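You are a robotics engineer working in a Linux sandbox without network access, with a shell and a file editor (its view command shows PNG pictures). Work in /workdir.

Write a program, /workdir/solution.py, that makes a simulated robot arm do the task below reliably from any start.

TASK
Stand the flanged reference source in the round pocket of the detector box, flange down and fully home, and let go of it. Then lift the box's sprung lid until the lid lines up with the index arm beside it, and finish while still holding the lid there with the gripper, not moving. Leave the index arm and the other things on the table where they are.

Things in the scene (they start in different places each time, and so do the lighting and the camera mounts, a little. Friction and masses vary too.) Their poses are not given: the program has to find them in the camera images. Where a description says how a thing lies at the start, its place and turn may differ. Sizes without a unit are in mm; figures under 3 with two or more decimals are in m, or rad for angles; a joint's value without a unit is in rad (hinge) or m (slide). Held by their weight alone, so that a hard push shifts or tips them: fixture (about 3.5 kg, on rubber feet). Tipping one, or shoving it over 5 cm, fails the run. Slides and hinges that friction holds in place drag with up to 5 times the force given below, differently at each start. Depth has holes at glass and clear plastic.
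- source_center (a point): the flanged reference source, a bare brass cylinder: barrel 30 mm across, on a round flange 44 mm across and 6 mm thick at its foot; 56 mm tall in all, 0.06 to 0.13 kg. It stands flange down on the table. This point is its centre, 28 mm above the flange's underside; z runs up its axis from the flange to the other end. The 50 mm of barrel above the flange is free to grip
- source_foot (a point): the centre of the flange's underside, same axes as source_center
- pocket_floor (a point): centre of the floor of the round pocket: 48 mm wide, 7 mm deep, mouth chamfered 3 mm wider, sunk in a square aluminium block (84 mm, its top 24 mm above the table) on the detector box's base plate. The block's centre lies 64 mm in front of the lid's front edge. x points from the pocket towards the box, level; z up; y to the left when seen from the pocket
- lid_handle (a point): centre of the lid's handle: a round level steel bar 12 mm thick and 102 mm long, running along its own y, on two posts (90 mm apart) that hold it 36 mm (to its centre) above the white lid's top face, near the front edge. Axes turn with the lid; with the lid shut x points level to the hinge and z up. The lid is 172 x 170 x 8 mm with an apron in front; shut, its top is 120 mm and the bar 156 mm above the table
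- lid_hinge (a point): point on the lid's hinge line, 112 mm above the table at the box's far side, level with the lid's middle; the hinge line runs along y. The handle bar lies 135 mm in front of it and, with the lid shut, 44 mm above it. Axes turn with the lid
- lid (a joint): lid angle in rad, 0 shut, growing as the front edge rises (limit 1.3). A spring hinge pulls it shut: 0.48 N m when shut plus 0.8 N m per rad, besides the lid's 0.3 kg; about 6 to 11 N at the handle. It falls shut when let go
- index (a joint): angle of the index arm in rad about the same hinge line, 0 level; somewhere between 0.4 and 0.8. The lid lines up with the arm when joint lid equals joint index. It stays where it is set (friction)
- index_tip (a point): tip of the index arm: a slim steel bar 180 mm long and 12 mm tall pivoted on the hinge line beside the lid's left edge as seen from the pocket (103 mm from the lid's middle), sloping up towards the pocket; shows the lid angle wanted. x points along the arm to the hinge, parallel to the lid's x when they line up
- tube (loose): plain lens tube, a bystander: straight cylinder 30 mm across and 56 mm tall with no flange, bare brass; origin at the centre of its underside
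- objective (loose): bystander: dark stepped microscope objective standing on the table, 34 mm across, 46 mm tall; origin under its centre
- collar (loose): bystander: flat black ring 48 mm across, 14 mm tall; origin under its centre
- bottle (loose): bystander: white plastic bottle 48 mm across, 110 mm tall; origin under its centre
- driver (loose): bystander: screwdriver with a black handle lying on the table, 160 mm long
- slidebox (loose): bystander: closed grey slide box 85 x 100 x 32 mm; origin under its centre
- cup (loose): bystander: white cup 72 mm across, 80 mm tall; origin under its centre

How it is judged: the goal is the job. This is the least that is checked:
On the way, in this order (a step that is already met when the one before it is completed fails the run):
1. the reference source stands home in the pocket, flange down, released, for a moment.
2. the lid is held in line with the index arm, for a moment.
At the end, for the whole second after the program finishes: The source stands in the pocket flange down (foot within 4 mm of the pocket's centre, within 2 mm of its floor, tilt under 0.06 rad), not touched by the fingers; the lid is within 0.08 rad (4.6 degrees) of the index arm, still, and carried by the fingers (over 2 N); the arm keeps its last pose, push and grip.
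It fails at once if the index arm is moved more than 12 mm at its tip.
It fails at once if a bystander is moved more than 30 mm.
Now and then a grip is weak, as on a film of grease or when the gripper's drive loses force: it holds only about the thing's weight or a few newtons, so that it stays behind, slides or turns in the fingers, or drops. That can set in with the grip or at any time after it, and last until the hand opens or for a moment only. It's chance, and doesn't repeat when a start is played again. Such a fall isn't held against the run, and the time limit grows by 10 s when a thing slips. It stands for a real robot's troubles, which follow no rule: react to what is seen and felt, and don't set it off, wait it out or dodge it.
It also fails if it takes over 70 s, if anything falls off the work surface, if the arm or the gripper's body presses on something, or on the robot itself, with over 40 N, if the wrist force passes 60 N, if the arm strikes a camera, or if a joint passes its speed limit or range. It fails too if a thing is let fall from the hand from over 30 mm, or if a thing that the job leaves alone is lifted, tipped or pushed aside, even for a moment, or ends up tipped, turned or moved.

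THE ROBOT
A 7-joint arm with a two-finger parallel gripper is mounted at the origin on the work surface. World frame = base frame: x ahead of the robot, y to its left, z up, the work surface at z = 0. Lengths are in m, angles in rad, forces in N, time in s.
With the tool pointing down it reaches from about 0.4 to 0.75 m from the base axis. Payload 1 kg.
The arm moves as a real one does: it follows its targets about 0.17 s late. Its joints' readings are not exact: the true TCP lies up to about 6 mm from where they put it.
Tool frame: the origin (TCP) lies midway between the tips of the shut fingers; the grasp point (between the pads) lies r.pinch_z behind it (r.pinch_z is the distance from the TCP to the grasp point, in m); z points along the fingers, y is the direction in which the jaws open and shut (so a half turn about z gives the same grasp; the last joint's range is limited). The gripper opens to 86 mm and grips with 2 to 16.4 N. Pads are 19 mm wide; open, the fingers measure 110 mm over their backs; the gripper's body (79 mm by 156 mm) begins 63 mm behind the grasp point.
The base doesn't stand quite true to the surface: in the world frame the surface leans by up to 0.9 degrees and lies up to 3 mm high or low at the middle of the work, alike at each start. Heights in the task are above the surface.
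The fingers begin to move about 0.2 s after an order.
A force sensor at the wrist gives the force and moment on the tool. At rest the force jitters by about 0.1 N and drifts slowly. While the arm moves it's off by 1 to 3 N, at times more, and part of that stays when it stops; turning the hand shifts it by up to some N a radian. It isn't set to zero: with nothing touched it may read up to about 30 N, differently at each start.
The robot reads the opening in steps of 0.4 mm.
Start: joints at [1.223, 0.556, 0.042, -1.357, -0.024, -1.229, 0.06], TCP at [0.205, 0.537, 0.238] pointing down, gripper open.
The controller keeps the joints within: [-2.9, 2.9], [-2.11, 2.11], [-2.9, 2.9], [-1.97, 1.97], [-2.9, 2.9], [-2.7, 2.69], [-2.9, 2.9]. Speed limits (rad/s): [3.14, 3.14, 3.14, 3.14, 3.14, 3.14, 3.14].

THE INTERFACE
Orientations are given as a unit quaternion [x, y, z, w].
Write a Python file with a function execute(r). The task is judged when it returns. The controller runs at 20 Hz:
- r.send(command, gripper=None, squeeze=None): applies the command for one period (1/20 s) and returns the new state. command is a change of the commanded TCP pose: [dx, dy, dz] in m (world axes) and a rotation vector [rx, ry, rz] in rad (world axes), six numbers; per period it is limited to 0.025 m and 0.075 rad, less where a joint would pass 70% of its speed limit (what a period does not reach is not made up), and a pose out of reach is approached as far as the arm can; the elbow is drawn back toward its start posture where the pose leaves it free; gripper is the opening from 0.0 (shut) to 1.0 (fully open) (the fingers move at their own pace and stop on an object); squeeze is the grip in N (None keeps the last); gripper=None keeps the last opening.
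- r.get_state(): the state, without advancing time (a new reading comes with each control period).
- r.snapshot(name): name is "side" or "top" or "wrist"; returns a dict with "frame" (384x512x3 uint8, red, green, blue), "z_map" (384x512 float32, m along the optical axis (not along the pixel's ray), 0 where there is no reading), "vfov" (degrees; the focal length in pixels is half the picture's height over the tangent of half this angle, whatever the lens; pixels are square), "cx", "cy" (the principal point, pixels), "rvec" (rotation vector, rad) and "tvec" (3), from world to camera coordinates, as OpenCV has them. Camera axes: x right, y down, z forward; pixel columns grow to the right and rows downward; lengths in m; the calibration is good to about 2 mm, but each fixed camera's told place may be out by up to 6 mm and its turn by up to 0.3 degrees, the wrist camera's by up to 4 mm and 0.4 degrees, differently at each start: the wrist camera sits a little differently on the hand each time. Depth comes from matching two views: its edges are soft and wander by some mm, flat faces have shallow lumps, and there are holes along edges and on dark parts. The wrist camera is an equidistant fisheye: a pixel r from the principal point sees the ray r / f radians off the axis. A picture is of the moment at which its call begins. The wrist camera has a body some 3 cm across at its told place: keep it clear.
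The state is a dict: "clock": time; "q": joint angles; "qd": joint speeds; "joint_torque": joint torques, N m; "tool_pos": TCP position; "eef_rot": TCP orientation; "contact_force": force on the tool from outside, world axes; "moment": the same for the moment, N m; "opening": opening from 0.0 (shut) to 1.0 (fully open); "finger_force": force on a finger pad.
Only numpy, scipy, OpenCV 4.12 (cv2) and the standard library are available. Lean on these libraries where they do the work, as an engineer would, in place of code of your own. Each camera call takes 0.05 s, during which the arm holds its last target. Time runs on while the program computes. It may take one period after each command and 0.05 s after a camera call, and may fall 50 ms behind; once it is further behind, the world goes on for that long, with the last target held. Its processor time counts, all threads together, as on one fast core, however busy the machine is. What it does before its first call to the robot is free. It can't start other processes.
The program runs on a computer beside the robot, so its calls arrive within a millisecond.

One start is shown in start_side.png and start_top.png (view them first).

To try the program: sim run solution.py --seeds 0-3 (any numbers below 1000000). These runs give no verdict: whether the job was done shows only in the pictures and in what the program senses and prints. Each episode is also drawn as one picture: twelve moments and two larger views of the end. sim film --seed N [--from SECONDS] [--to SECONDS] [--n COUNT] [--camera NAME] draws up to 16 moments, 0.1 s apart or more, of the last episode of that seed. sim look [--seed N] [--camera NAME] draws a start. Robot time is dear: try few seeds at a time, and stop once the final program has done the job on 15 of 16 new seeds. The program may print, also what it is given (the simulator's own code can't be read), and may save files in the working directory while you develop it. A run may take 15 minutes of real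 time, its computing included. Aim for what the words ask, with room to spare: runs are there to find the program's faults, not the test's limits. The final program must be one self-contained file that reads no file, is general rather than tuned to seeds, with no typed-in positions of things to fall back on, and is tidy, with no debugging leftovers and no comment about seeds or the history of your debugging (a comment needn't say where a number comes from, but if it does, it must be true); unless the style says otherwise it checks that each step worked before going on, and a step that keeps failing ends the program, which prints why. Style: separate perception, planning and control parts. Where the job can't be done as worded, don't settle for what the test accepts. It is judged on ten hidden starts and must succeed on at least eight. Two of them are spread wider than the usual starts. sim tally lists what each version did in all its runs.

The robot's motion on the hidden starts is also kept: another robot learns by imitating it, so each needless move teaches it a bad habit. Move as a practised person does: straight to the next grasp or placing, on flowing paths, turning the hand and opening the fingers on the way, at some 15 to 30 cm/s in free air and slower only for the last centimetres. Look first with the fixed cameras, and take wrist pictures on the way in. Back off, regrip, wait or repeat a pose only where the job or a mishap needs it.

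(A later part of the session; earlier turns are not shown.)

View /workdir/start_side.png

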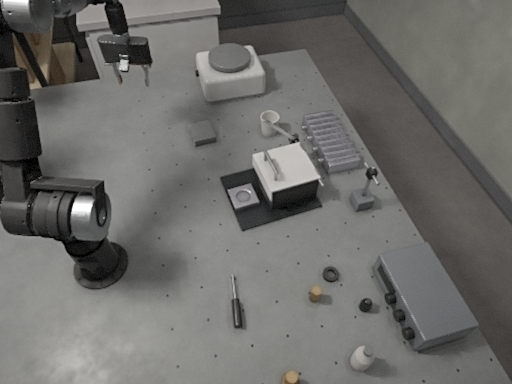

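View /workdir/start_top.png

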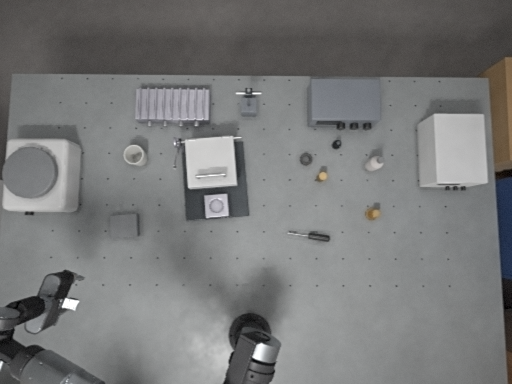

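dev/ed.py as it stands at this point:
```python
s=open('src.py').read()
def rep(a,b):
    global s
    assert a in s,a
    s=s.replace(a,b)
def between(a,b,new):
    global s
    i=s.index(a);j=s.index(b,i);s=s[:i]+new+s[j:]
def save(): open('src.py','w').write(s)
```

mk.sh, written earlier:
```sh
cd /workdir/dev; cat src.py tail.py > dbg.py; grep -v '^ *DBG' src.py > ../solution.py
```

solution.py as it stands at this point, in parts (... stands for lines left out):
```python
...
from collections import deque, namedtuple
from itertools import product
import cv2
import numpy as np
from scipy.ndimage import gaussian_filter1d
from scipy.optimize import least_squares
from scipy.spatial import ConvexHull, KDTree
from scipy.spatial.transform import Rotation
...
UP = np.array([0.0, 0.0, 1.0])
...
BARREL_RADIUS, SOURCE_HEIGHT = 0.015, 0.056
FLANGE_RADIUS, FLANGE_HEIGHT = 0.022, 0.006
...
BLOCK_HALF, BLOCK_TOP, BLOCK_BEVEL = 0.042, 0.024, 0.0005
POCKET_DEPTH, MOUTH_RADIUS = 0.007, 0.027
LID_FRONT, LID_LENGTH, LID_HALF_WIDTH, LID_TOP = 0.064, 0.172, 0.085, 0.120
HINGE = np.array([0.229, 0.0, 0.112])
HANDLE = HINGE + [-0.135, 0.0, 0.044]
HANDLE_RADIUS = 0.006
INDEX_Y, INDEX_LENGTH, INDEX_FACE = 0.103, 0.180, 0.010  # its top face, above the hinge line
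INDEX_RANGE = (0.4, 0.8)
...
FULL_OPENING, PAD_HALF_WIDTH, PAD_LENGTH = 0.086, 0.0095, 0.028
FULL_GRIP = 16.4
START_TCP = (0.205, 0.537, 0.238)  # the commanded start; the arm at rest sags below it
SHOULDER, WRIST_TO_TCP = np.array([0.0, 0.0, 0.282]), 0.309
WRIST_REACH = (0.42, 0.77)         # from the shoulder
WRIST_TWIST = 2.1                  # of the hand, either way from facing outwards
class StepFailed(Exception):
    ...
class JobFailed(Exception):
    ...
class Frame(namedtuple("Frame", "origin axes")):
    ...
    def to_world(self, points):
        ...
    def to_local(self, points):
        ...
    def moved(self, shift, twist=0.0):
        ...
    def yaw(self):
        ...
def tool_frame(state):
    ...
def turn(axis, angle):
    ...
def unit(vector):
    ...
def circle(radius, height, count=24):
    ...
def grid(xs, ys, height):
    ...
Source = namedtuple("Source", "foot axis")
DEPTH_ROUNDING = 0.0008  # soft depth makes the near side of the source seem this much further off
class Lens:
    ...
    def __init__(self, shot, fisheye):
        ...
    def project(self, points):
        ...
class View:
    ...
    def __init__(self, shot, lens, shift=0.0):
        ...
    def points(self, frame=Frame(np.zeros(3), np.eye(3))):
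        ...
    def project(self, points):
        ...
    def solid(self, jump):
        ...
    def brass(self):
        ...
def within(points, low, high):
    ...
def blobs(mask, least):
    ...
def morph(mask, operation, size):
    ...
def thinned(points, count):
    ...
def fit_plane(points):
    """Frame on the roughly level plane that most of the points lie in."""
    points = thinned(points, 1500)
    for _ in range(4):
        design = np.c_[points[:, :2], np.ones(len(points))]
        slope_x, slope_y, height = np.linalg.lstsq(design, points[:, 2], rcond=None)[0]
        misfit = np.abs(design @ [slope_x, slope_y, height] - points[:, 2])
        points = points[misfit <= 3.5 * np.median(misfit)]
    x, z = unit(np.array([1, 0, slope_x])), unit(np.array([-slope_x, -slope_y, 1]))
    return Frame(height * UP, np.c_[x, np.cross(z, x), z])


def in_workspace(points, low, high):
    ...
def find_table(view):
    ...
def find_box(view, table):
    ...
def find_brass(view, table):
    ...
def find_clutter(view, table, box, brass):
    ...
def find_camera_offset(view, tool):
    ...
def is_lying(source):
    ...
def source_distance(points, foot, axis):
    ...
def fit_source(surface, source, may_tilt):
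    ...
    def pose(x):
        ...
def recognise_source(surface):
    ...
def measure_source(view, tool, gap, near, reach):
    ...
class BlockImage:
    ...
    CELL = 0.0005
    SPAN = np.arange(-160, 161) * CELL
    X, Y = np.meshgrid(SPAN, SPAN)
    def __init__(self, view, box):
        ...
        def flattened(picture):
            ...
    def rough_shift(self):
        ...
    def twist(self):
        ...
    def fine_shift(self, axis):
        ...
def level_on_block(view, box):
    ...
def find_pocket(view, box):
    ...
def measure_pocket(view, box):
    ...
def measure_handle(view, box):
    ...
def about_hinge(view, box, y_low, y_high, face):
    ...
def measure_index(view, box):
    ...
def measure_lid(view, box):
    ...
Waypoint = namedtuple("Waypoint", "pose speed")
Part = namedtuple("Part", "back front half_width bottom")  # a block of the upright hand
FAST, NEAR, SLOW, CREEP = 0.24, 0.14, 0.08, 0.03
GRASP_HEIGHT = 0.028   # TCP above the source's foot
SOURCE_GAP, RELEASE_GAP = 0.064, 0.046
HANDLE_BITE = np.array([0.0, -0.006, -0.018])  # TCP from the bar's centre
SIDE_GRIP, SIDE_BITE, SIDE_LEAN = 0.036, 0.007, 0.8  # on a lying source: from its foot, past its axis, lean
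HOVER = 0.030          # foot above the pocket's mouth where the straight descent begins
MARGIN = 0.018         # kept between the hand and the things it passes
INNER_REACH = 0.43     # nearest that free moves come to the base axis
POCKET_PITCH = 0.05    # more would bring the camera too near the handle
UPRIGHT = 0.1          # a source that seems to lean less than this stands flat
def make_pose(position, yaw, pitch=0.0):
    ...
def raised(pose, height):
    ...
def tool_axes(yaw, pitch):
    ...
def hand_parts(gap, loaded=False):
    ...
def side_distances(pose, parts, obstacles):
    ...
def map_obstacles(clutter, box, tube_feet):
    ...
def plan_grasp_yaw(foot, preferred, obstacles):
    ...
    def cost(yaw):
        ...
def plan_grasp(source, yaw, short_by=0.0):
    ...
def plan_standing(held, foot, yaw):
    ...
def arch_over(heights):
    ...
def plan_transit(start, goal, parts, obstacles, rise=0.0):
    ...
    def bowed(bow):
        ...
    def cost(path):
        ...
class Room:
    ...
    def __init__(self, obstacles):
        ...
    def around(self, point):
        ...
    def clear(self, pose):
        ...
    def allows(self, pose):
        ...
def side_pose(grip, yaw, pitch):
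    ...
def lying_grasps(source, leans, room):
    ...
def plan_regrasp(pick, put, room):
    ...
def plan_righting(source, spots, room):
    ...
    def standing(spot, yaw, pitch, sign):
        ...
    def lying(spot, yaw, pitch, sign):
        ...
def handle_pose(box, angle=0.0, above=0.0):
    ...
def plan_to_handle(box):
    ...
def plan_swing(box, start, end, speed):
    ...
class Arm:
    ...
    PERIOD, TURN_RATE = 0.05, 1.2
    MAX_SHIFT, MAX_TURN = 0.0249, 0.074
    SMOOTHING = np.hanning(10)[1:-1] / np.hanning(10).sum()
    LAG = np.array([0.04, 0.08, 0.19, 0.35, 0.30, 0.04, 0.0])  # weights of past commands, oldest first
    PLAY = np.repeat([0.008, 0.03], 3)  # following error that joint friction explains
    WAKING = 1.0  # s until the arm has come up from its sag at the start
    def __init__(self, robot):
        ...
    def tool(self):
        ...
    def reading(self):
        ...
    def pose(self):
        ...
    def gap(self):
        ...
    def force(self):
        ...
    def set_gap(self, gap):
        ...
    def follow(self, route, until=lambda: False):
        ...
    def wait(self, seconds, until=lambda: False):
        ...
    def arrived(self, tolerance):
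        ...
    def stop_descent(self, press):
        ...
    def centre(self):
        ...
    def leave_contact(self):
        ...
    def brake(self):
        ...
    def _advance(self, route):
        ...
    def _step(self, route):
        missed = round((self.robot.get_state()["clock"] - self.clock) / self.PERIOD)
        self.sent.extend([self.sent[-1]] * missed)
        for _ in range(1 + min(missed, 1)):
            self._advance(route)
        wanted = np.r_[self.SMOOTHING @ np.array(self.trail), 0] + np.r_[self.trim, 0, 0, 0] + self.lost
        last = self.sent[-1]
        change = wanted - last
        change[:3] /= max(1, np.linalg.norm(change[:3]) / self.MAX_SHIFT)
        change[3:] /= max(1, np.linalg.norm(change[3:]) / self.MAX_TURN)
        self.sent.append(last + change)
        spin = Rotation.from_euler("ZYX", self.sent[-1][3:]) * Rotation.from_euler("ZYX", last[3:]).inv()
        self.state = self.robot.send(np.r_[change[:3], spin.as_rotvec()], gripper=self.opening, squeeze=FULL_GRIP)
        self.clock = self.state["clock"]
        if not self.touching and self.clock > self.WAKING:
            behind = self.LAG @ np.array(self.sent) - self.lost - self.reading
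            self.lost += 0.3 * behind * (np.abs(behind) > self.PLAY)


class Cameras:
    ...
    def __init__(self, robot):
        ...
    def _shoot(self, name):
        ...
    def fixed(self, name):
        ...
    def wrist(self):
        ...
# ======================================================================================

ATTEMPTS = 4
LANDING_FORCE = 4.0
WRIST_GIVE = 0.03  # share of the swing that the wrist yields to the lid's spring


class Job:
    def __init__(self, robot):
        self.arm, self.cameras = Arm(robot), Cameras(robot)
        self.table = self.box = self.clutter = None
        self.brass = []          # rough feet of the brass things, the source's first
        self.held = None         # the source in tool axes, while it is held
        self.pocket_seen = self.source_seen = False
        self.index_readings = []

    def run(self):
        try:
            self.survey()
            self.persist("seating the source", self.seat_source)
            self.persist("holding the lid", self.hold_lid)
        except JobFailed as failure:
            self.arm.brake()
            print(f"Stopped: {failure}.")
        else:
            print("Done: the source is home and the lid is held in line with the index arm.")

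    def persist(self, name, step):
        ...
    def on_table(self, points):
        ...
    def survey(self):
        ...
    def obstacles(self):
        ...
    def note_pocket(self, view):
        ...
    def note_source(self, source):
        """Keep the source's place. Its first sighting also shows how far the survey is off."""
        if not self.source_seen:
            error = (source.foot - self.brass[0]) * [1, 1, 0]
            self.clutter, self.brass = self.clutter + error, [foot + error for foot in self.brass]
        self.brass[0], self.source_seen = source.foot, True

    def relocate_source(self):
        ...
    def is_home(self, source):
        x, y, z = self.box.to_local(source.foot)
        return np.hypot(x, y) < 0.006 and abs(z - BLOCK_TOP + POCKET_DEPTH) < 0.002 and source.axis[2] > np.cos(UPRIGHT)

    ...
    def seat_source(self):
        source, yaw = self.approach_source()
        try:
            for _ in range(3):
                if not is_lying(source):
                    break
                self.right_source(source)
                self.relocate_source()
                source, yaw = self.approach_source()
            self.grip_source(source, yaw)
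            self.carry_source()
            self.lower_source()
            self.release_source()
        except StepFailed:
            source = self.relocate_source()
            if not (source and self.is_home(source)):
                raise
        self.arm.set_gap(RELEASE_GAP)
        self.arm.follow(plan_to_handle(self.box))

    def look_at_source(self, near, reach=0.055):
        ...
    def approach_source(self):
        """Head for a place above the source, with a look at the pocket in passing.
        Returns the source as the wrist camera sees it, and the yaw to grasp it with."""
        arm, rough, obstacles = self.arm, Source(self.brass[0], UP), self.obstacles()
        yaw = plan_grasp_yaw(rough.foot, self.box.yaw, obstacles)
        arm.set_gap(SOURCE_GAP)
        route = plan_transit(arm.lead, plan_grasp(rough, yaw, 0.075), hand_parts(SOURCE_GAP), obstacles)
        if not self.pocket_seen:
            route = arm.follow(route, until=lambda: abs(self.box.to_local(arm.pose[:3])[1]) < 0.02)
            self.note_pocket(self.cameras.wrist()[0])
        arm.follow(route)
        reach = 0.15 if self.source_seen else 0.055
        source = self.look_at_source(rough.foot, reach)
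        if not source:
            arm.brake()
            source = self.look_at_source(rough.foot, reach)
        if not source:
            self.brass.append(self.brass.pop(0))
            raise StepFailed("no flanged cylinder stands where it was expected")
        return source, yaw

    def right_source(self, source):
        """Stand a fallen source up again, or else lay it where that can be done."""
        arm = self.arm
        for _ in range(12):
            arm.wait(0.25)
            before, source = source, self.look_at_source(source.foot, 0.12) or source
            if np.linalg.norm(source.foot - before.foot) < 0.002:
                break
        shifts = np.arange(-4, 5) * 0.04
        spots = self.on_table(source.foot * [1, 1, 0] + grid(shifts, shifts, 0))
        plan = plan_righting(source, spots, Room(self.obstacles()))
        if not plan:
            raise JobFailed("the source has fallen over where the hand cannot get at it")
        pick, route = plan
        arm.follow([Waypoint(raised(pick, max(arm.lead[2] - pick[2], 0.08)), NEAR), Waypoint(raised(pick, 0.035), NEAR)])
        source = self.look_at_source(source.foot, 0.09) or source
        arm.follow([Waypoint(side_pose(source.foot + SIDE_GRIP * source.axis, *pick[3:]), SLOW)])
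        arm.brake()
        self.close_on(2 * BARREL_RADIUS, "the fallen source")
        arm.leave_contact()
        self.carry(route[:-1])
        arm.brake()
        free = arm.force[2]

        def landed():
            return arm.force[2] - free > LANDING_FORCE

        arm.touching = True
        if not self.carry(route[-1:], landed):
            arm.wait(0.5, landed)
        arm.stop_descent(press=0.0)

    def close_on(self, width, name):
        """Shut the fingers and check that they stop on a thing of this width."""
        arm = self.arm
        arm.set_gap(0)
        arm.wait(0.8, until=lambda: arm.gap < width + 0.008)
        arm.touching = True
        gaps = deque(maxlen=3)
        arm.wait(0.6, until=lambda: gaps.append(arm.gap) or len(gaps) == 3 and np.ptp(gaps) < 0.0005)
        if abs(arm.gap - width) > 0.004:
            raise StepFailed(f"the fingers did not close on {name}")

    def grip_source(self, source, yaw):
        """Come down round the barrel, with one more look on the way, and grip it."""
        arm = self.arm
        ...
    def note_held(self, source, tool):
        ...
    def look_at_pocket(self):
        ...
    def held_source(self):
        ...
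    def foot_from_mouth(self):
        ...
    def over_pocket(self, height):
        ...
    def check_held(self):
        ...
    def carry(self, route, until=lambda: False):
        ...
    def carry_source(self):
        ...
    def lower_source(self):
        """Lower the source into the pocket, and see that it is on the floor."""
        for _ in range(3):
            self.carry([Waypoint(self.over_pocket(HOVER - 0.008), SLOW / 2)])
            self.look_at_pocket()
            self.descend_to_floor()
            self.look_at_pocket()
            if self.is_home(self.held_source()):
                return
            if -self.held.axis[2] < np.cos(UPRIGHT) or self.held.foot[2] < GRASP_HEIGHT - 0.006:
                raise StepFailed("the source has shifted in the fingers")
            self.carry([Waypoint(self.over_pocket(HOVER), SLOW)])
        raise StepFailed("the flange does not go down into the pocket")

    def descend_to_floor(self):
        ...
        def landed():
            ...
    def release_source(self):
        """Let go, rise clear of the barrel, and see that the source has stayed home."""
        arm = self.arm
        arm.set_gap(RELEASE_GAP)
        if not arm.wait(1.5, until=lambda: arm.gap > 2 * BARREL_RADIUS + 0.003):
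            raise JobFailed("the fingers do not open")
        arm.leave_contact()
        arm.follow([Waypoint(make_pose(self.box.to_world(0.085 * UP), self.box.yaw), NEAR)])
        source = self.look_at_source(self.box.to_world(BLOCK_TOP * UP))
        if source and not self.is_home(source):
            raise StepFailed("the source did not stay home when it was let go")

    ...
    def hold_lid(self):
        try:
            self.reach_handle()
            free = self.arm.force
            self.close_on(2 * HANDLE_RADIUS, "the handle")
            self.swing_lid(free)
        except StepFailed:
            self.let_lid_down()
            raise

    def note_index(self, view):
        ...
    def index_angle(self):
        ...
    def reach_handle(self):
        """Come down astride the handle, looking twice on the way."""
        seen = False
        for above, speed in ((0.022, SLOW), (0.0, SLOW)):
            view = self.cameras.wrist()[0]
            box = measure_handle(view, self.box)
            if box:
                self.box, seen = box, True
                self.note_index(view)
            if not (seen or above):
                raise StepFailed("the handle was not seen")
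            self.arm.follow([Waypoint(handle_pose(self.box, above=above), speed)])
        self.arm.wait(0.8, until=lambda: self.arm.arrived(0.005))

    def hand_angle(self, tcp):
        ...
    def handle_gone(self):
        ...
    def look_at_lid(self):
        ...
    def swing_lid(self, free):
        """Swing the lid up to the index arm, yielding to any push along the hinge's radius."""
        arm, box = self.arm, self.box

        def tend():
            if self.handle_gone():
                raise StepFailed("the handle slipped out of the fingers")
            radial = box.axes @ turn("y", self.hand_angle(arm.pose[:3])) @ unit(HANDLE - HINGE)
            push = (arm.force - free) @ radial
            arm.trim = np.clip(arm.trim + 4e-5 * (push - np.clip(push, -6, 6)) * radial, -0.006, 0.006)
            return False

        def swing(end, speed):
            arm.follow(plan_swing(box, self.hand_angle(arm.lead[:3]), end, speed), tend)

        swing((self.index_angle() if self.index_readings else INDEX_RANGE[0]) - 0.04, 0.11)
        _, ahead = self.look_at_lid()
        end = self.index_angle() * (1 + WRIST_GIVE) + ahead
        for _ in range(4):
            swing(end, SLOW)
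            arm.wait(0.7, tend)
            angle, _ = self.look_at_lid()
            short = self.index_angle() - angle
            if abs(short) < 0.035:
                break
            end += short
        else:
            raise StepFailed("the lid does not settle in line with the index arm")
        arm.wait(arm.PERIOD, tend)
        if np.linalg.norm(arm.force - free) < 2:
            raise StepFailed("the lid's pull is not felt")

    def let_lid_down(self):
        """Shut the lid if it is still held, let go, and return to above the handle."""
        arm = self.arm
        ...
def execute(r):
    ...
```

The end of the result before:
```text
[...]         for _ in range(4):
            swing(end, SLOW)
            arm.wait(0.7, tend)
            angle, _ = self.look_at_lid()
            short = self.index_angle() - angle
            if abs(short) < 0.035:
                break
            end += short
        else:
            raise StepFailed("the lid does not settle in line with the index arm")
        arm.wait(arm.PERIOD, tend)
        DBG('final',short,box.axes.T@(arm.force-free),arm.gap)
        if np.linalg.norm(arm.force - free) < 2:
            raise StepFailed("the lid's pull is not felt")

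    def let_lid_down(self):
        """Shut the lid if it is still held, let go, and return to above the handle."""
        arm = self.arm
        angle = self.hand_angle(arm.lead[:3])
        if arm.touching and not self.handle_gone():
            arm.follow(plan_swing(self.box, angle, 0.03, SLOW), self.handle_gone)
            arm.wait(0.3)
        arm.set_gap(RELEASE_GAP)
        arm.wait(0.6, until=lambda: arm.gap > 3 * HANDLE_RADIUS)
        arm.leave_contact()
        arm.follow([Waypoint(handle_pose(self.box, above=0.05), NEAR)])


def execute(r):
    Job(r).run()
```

```bash
cd /workdir/dev; python3 - <<'E'
from ed import *
rep("            self.lost += 0.3 * behind * (np.abs(behind) > self.PLAY)\n","            overestimated = behind * self.lost < 0\n            self.lost += behind * np.where(np.abs(behind) > self.PLAY, 0.3, 0.05 * overestimated)\n")
rep("        source, yaw = self.approach_source()\n        try:\n","        try:\n            source, yaw = self.approach_source()\n")
rep("            source = self.relocate_source()\n","            source = self.relocate_source() if self.source_seen else None\n")
rep("            self.brass.append(self.brass.pop(0))\n","            if not self.source_seen:\n                self.brass.append(self.brass.pop(0))\n")
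rep("else 0.055","else 0.048")
rep("if source and not self.is_home(source):\n            raise StepFailed(\"the source did not stay home when it was let go\")","if not (source and self.is_home(source)):\n            raise StepFailed(\"the source is not seen home after letting go\")")
rep('''        gaps = deque(maxlen=3)
        arm.wait(0.6, until=lambda: gaps.append(arm.gap) or len(gaps) == 3 and np.ptp(gaps) < 0.0005)
''','''        gaps = deque(maxlen=3)

        def stopped():
            gaps.append(arm.gap)
            return len(gaps) == gaps.maxlen and np.ptp(gaps) < 0.0005

        arm.wait(0.6, until=stopped)
''')
rep("for above, speed in ((0.022, SLOW), (0.0, SLOW)):","for above in (0.022, 0.0):");rep("above=above), speed)","above=above), SLOW)")
between("            arm.wait(0.7, tend)","            end += short",'''            arm.wait(0.5, tend)
            before, _ = self.look_at_lid()
            arm.wait(0.2, tend)
            angle, _ = self.look_at_lid()
            short = self.index_angle() - angle
            if abs(short) > 0.035:
                end += short
            elif abs(angle - before) < 0.008:
                break
''')
rep("                break\n            end += short\n","                break\n")
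rep("        for _ in range(4):\n            swing","        for _ in range(3):\n            swing")
rep('''pull is not felt")
''','''pull is not felt")
        if abs(arm.gap - 2 * HANDLE_RADIUS) > 0.003:
            raise StepFailed("the fingers are not shut on the handle")
        return angle
''')
rep("            self.swing_lid(free)","            return self.swing_lid(free)")
rep('            self.persist("holding','            angle = self.persist("holding')
rep('print("Done: the source is home and the lid is held in line with the index arm.")','''print(f"Done: the source is home, the lid is held at {angle:.3f} rad, "
                  f"the index arm is at {self.index_angle():.3f} rad.")''')
rep('''yielding to any push along the hinge's radius."""''','''yielding to any push along the hinge's radius.
        Returns the angle at which it is seen to rest."""''')
rep("        return np.hypot(x, y) < 0.006 and abs(z - BLOCK_TOP + POCKET_DEPTH) < 0.002 and source.axis[2] > np.cos(UPRIGHT)","        on_floor = abs(z - BLOCK_TOP + POCKET_DEPTH) < 0.002\n        return on_floor and np.hypot(x, y) < 0.006 and source.axis[2] > np.cos(UPRIGHT)")
rep("        arm.follow([Waypoint(raised(pick, max(arm.lead[2] - pick[2], 0.08)), NEAR), Waypoint(raised(pick, 0.035), NEAR)])","        heights = max(arm.lead[2] - pick[2], 0.08), 0.035\n        arm.follow([Waypoint(raised(pick, height), NEAR) for height in heights])")
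rep("class Job:\n",'class Job:\n    """The steps in their order, each checked and tried again if it went wrong."""\n\n')
save()
E
sh mk.sh; cd ..; grep -n 'DBG' solution.py; awk 'length>120' solution.py; sim run solution.py --seeds 100-107
```

```text
seed 100: ran (17.3 s)
  peaks (forces smoothed over 0.04 s; joint_speed as a share of its limit): {'wrist_N': 16.65, 'joint_speed': 0.41}
  printed:
    Done: the source is home, the lid is held at 0.787 rad, the index arm is at 0.790 rad.
seed 101: ran (16.8 s)
  peaks (forces smoothed over 0.04 s; joint_speed as a share of its limit): {'wrist_N': 19.2, 'joint_speed': 0.36}
  printed:
    Done: the source is home, the lid is held at 0.516 rad, the index arm is at 0.516 rad.
seed 102: ran (16.8 s)
  peaks (forces smoothed over 0.04 s; joint_speed as a share of its limit): {'wrist_N': 11.57, 'joint_speed': 0.39}
  printed:
    Done: the source is home, the lid is held at 0.673 rad, the index arm is at 0.672 rad.
seed 103: ran (14.95 s)
  peaks (forces smoothed over 0.04 s; joint_speed as a share of its limit): {'wrist_N': 11.32, 'joint_speed': 0.33}
  printed:
    Done: the source is home, the lid is held at 0.707 rad, the index arm is at 0.738 rad.
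seed 104: ran (15.7 s)
  peaks (forces smoothed over 0.04 s; joint_speed as a share of its limit): {'wrist_N': 8.53, 'joint_speed': 0.39}
  printed:
    Done: the source is home, the lid is held at 0.553 rad, the index arm is at 0.549 rad.
seed 105: ran (15.7 s)
  peaks (forces smoothed over 0.04 s; joint_speed as a share of its limit): {'wrist_N': 11.64, 'joint_speed': 0.37}
  printed:
    Done: the source is home, the lid is held at 0.554 rad, the index arm is at 0.558 rad.
seed 106: ran (17.3 s)
  peaks (forces smoothed over 0.04 s; joint_speed as a share of its limit): {'wrist_N': 15.42, 'joint_speed': 0.35}
  printed:
    Done: the source is home, the lid is held at 0.755 rad, the index arm is at 0.788 rad.
seed 107: ran (15.15 s)
  peaks (forces smoothed over 0.04 s; joint_speed as a share of its limit): {'wrist_N': 11.3, 'joint_speed': 0.34}
  printed:
    Done: the source is home, the lid is held at 0.597 rad, the index arm is at 0.601 rad.
seed 100 drawn, picture: /workdir/pics/film_39_100.png
seed 101 drawn, picture: /workdir/pics/film_39_101.png
seed 102 drawn, picture: /workdir/pics/film_39_102.png
seed 103 drawn, picture: /workdir/pics/film_39_103.png
seed 104 drawn, picture: /workdir/pics/film_39_104.png
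seed 105 drawn, picture: /workdir/pics/film_39_105.png
seed 106 drawn, picture: /workdir/pics/film_39_106.png
seed 107 drawn, picture: /workdir/pics/film_39_107.png
8 run
```

```bash
cd /workdir; cat > dev/chk.py <<'E'
import sys,glob,subprocess,cv2,numpy as np,os
o=[]
for s in range(int(sys.argv[1]),int(sys.argv[2])+1):
    a=cv2.imread(subprocess.check_output(f'sim look --seed {s} --camera top',shell=True,text=True).split()[-1])
    f=cv2.imread(max(glob.glob(f'pics/film_*_{s}.png'),key=os.path.getmtime))[-450:]
    a=cv2.resize(a,(600,450));r=np.hstack([cv2.resize(f[60:360,130:470],(272,240)),a[90:330,120:490],f[90:330,720:1090]]);cv2.putText(r,str(s),(5,20),0,.6,(0,255,255),2);o.append(r)
cv2.imwrite('m.png',np.vstack([np.hstack(o[i:i+2]) for i in range(0,len(o),2)]))
E
python3 dev/chk.py 100 107
```

View /workdir/m.png

```bash
cd /workdir; sim film --seed 101 --from 7.5 --to 15.5 --n 16 --camera wrist
```

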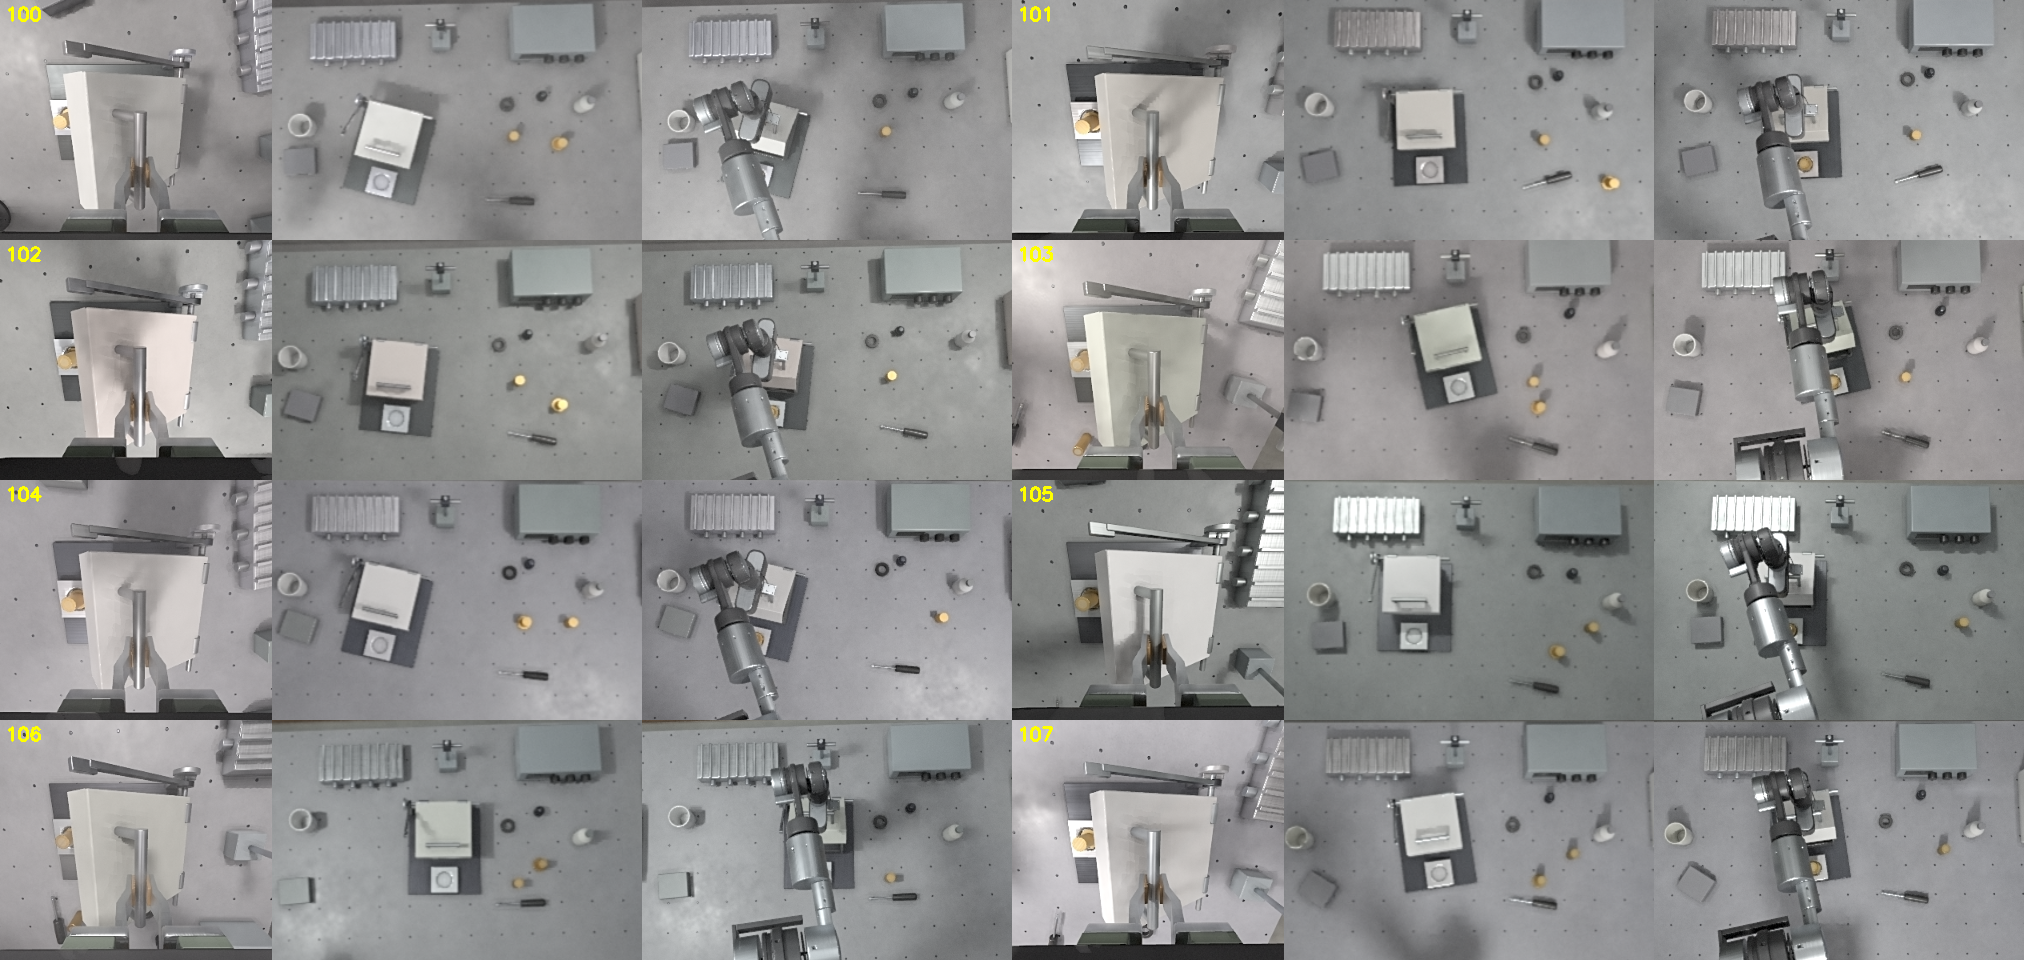

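```text
picture: /workdir/pics/part_0_101.png
```

View /workdir/pics/part_0_101.png

```bash
cd /workdir; sim run solution.py --seeds 108-115 | grep -v 'drawn\|printed'; python3 dev/chk.py 108 115
```

View /workdir/m.png

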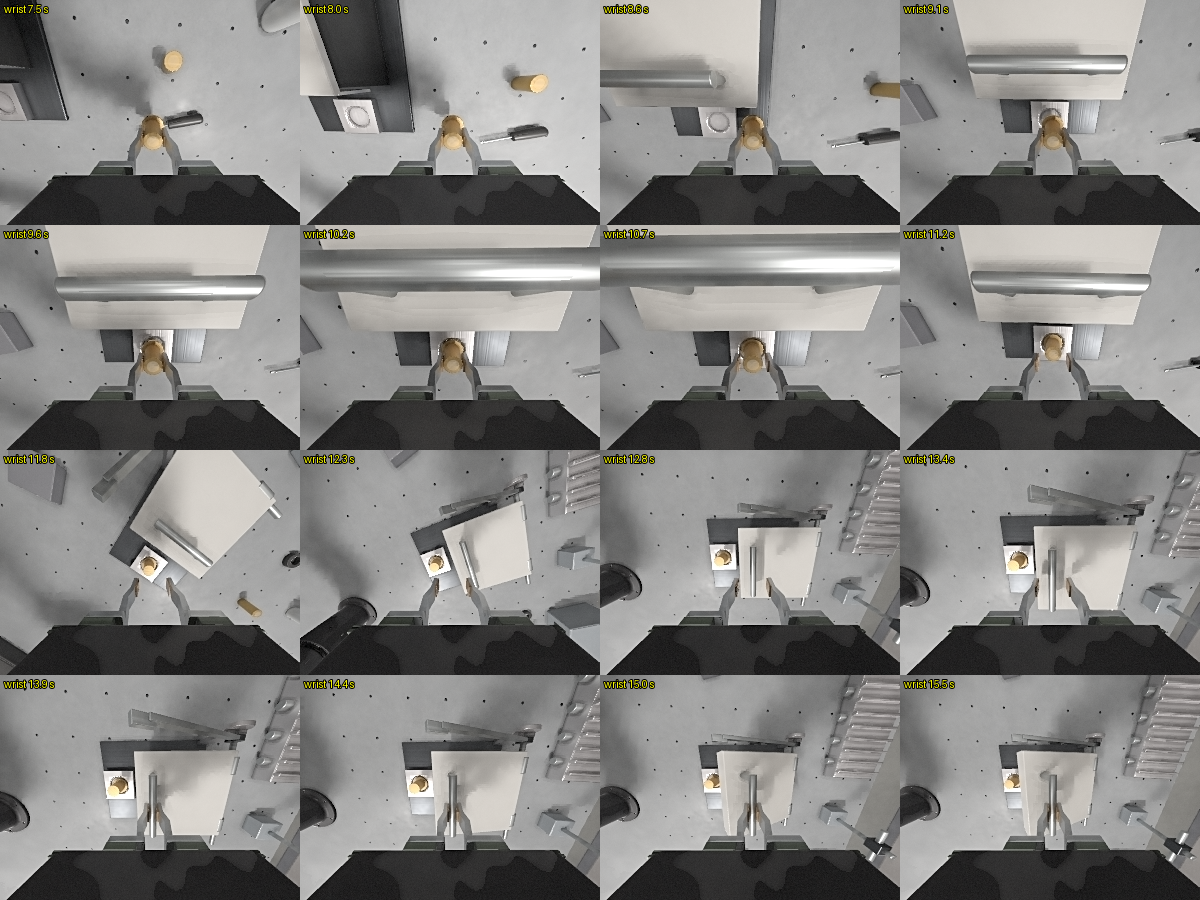

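```text
seed 108: ran (14.3 s)
  peaks (forces smoothed over 0.04 s; joint_speed as a share of its limit): {'wrist_N': 9.31, 'joint_speed': 0.37}
    Done: the source is home, the lid is held at 0.489 rad, the index arm is at 0.494 rad.
seed 109: ran (16.55 s)
  peaks (forces smoothed over 0.04 s; joint_speed as a share of its limit): {'wrist_N': 14.71, 'joint_speed': 0.4}
    Done: the source is home, the lid is held at 0.642 rad, the index arm is at 0.642 rad.
seed 110: ran (15.35 s)
  peaks (forces smoothed over 0.04 s; joint_speed as a share of its limit): {'wrist_N': 10.84, 'joint_speed': 0.37}
    Done: the source is home, the lid is held at 0.497 rad, the index arm is at 0.500 rad.
seed 111: ran (16.45 s)
  peaks (forces smoothed over 0.04 s; joint_speed as a share of its limit): {'wrist_N': 12.6, 'joint_speed': 0.36}
    Done: the source is home, the lid is held at 0.693 rad, the index arm is at 0.704 rad.
seed 112: ran (14.65 s)
  peaks (forces smoothed over 0.04 s; joint_speed as a share of its limit): {'wrist_N': 13.48, 'joint_speed': 0.38}
    Done: the source is home, the lid is held at 0.431 rad, the index arm is at 0.432 rad.
seed 113: ran (16.2 s)
  peaks (forces smoothed over 0.04 s; joint_speed as a share of its limit): {'wrist_N': 10.7, 'joint_speed': 0.36}
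    Done: the source is home, the lid is held at 0.588 rad, the index arm is at 0.585 rad.
seed 114: ran (16.35 s)
  peaks (forces smoothed over 0.04 s; joint_speed as a share of its limit): {'wrist_N': 11.34, 'joint_speed': 0.35}
    Done: the source is home, the lid is held at 0.632 rad, the index arm is at 0.642 rad.
seed 115: ran (15.95 s)
  peaks (forces smoothed over 0.04 s; joint_speed as a share of its limit): {'wrist_N': 12.1, 'joint_speed': 0.35}
    Done: the source is home, the lid is held at 0.414 rad, the index arm is at 0.404 rad.
8 run
```

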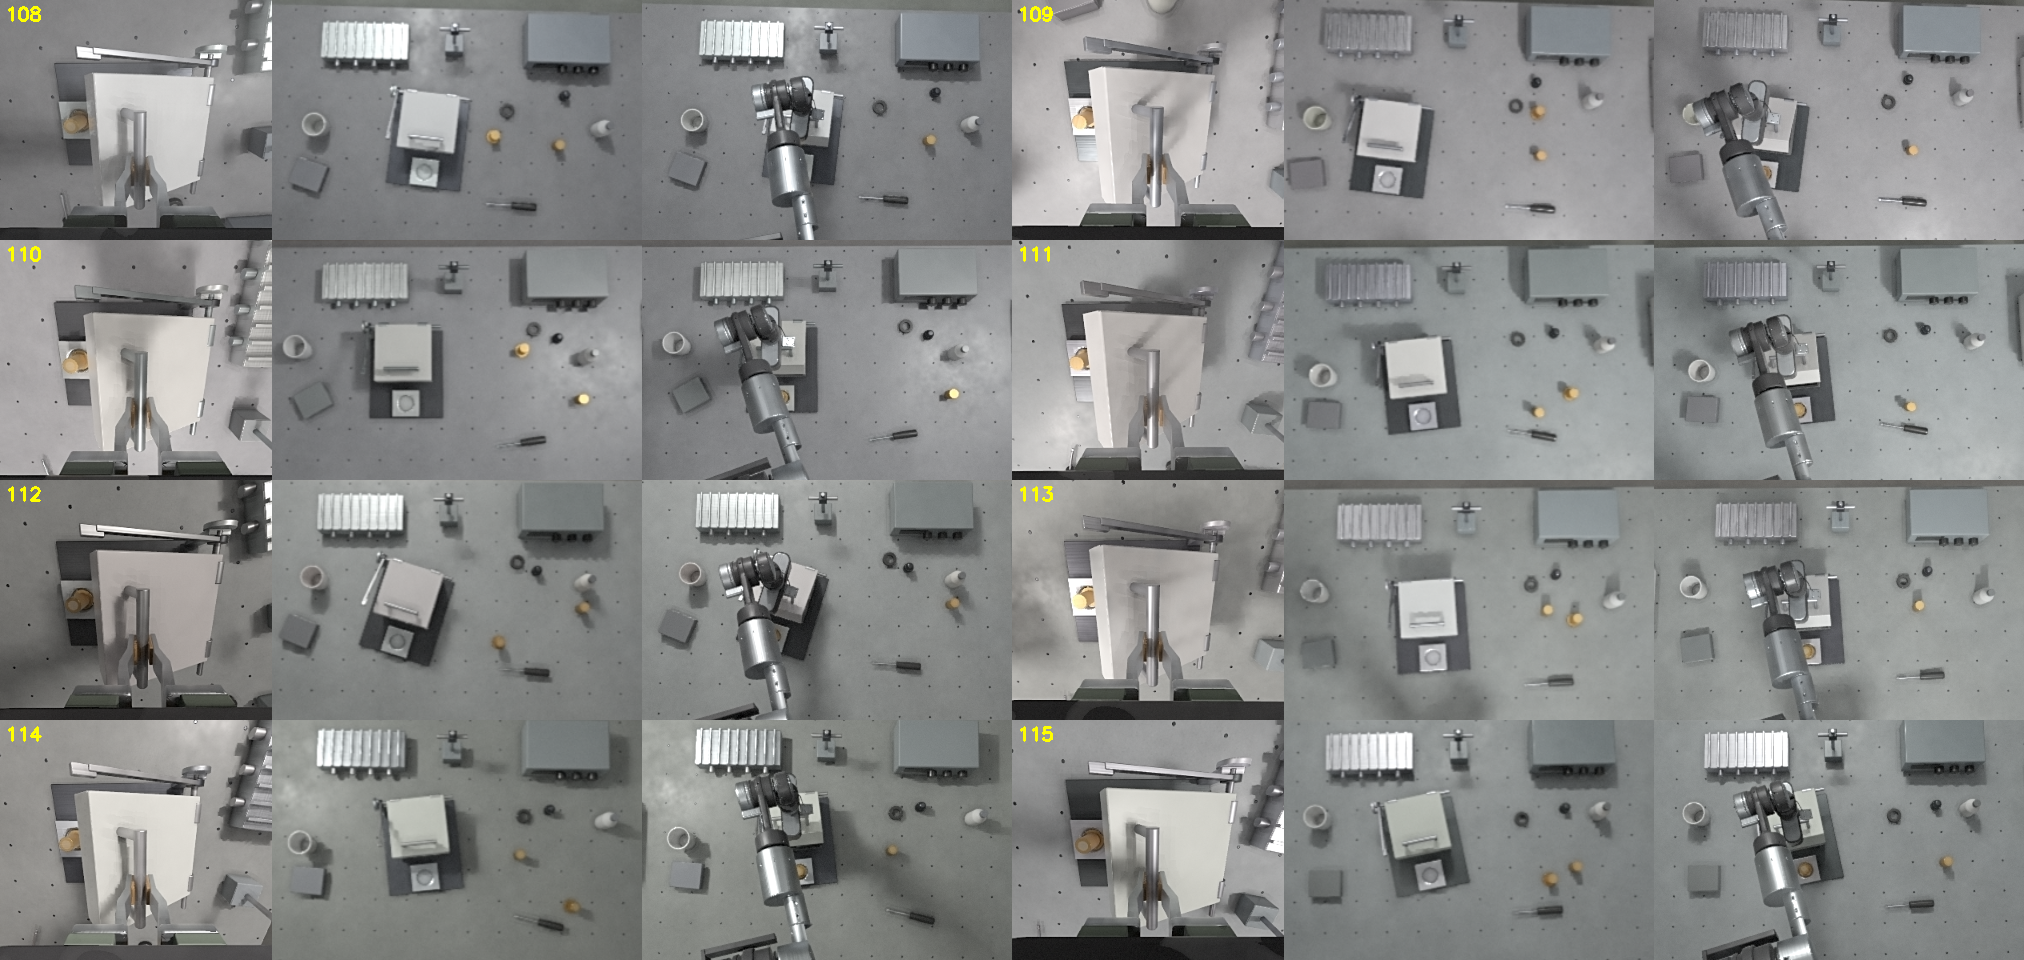

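```bash
cd /workdir; grep -niE 'seed|dbg|pickle|open\(' solution.py; grep -n '^import\|^from\|print(' solution.py; wc -l solution.py; sim tally | tail -8
```

```text
7:from collections import deque, namedtuple
8:from itertools import product
10:import cv2
11:import numpy as np
12:from scipy.ndimage import gaussian_filter1d
13:from scipy.optimize import least_squares
14:from scipy.spatial import ConvexHull, KDTree
15:from scipy.spatial.transform import Rotation
872:            print(f"Stopped: {failure}.")
874:            print(f"Done: the source is home, the lid is held at {angle:.3f} rad, "
882:                print(f"{self.arm.clock:.1f} s, {name}, attempt {attempt}: {failure}")
1262 solution.py
version 3, dev/dbg.py: 2 runs, on seeds 2-3; peak wrist force 16 N, highest fall 3 mm, largest shift of a thing to be left alone 0 mm
version 4, dev/dbg.py: 3 runs, on seeds 3-5; peak wrist force 17 N, highest fall 5 mm, largest shift of a thing to be left alone 0 mm
version 5, dev/wall.py: 2 runs, on seeds 3-4; peak wrist force 16 N, highest fall 0 mm, largest shift of a thing to be left alone 0 mm
version 6, dev/dbg.py: 6 runs, on seeds 6-11; peak wrist force 12 N, highest fall 0 mm, largest shift of a thing to be left alone 0 mm
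version 7, dev/fault.py: 3 runs, on seeds 3-5; peak wrist force 12 N, highest fall 25 mm, largest shift of a thing to be left alone 0 mm
version 8, dev/fault.py: 2 runs, on seeds 4-5; peak wrist force 13 N, highest fall 25 mm, largest shift of a thing to be left alone 0 mm
version 9, dev/fault.py: 3 runs, on seeds 4-6; peak wrist force 18 N, highest fall 25 mm, largest shift of a thing to be left alone 0 mm
version 10, solution.py as it stands: 16 runs, on seeds 100-115; peak wrist force 19 N, highest fall 0 mm, largest shift of a thing to be left alone 0 mm
```

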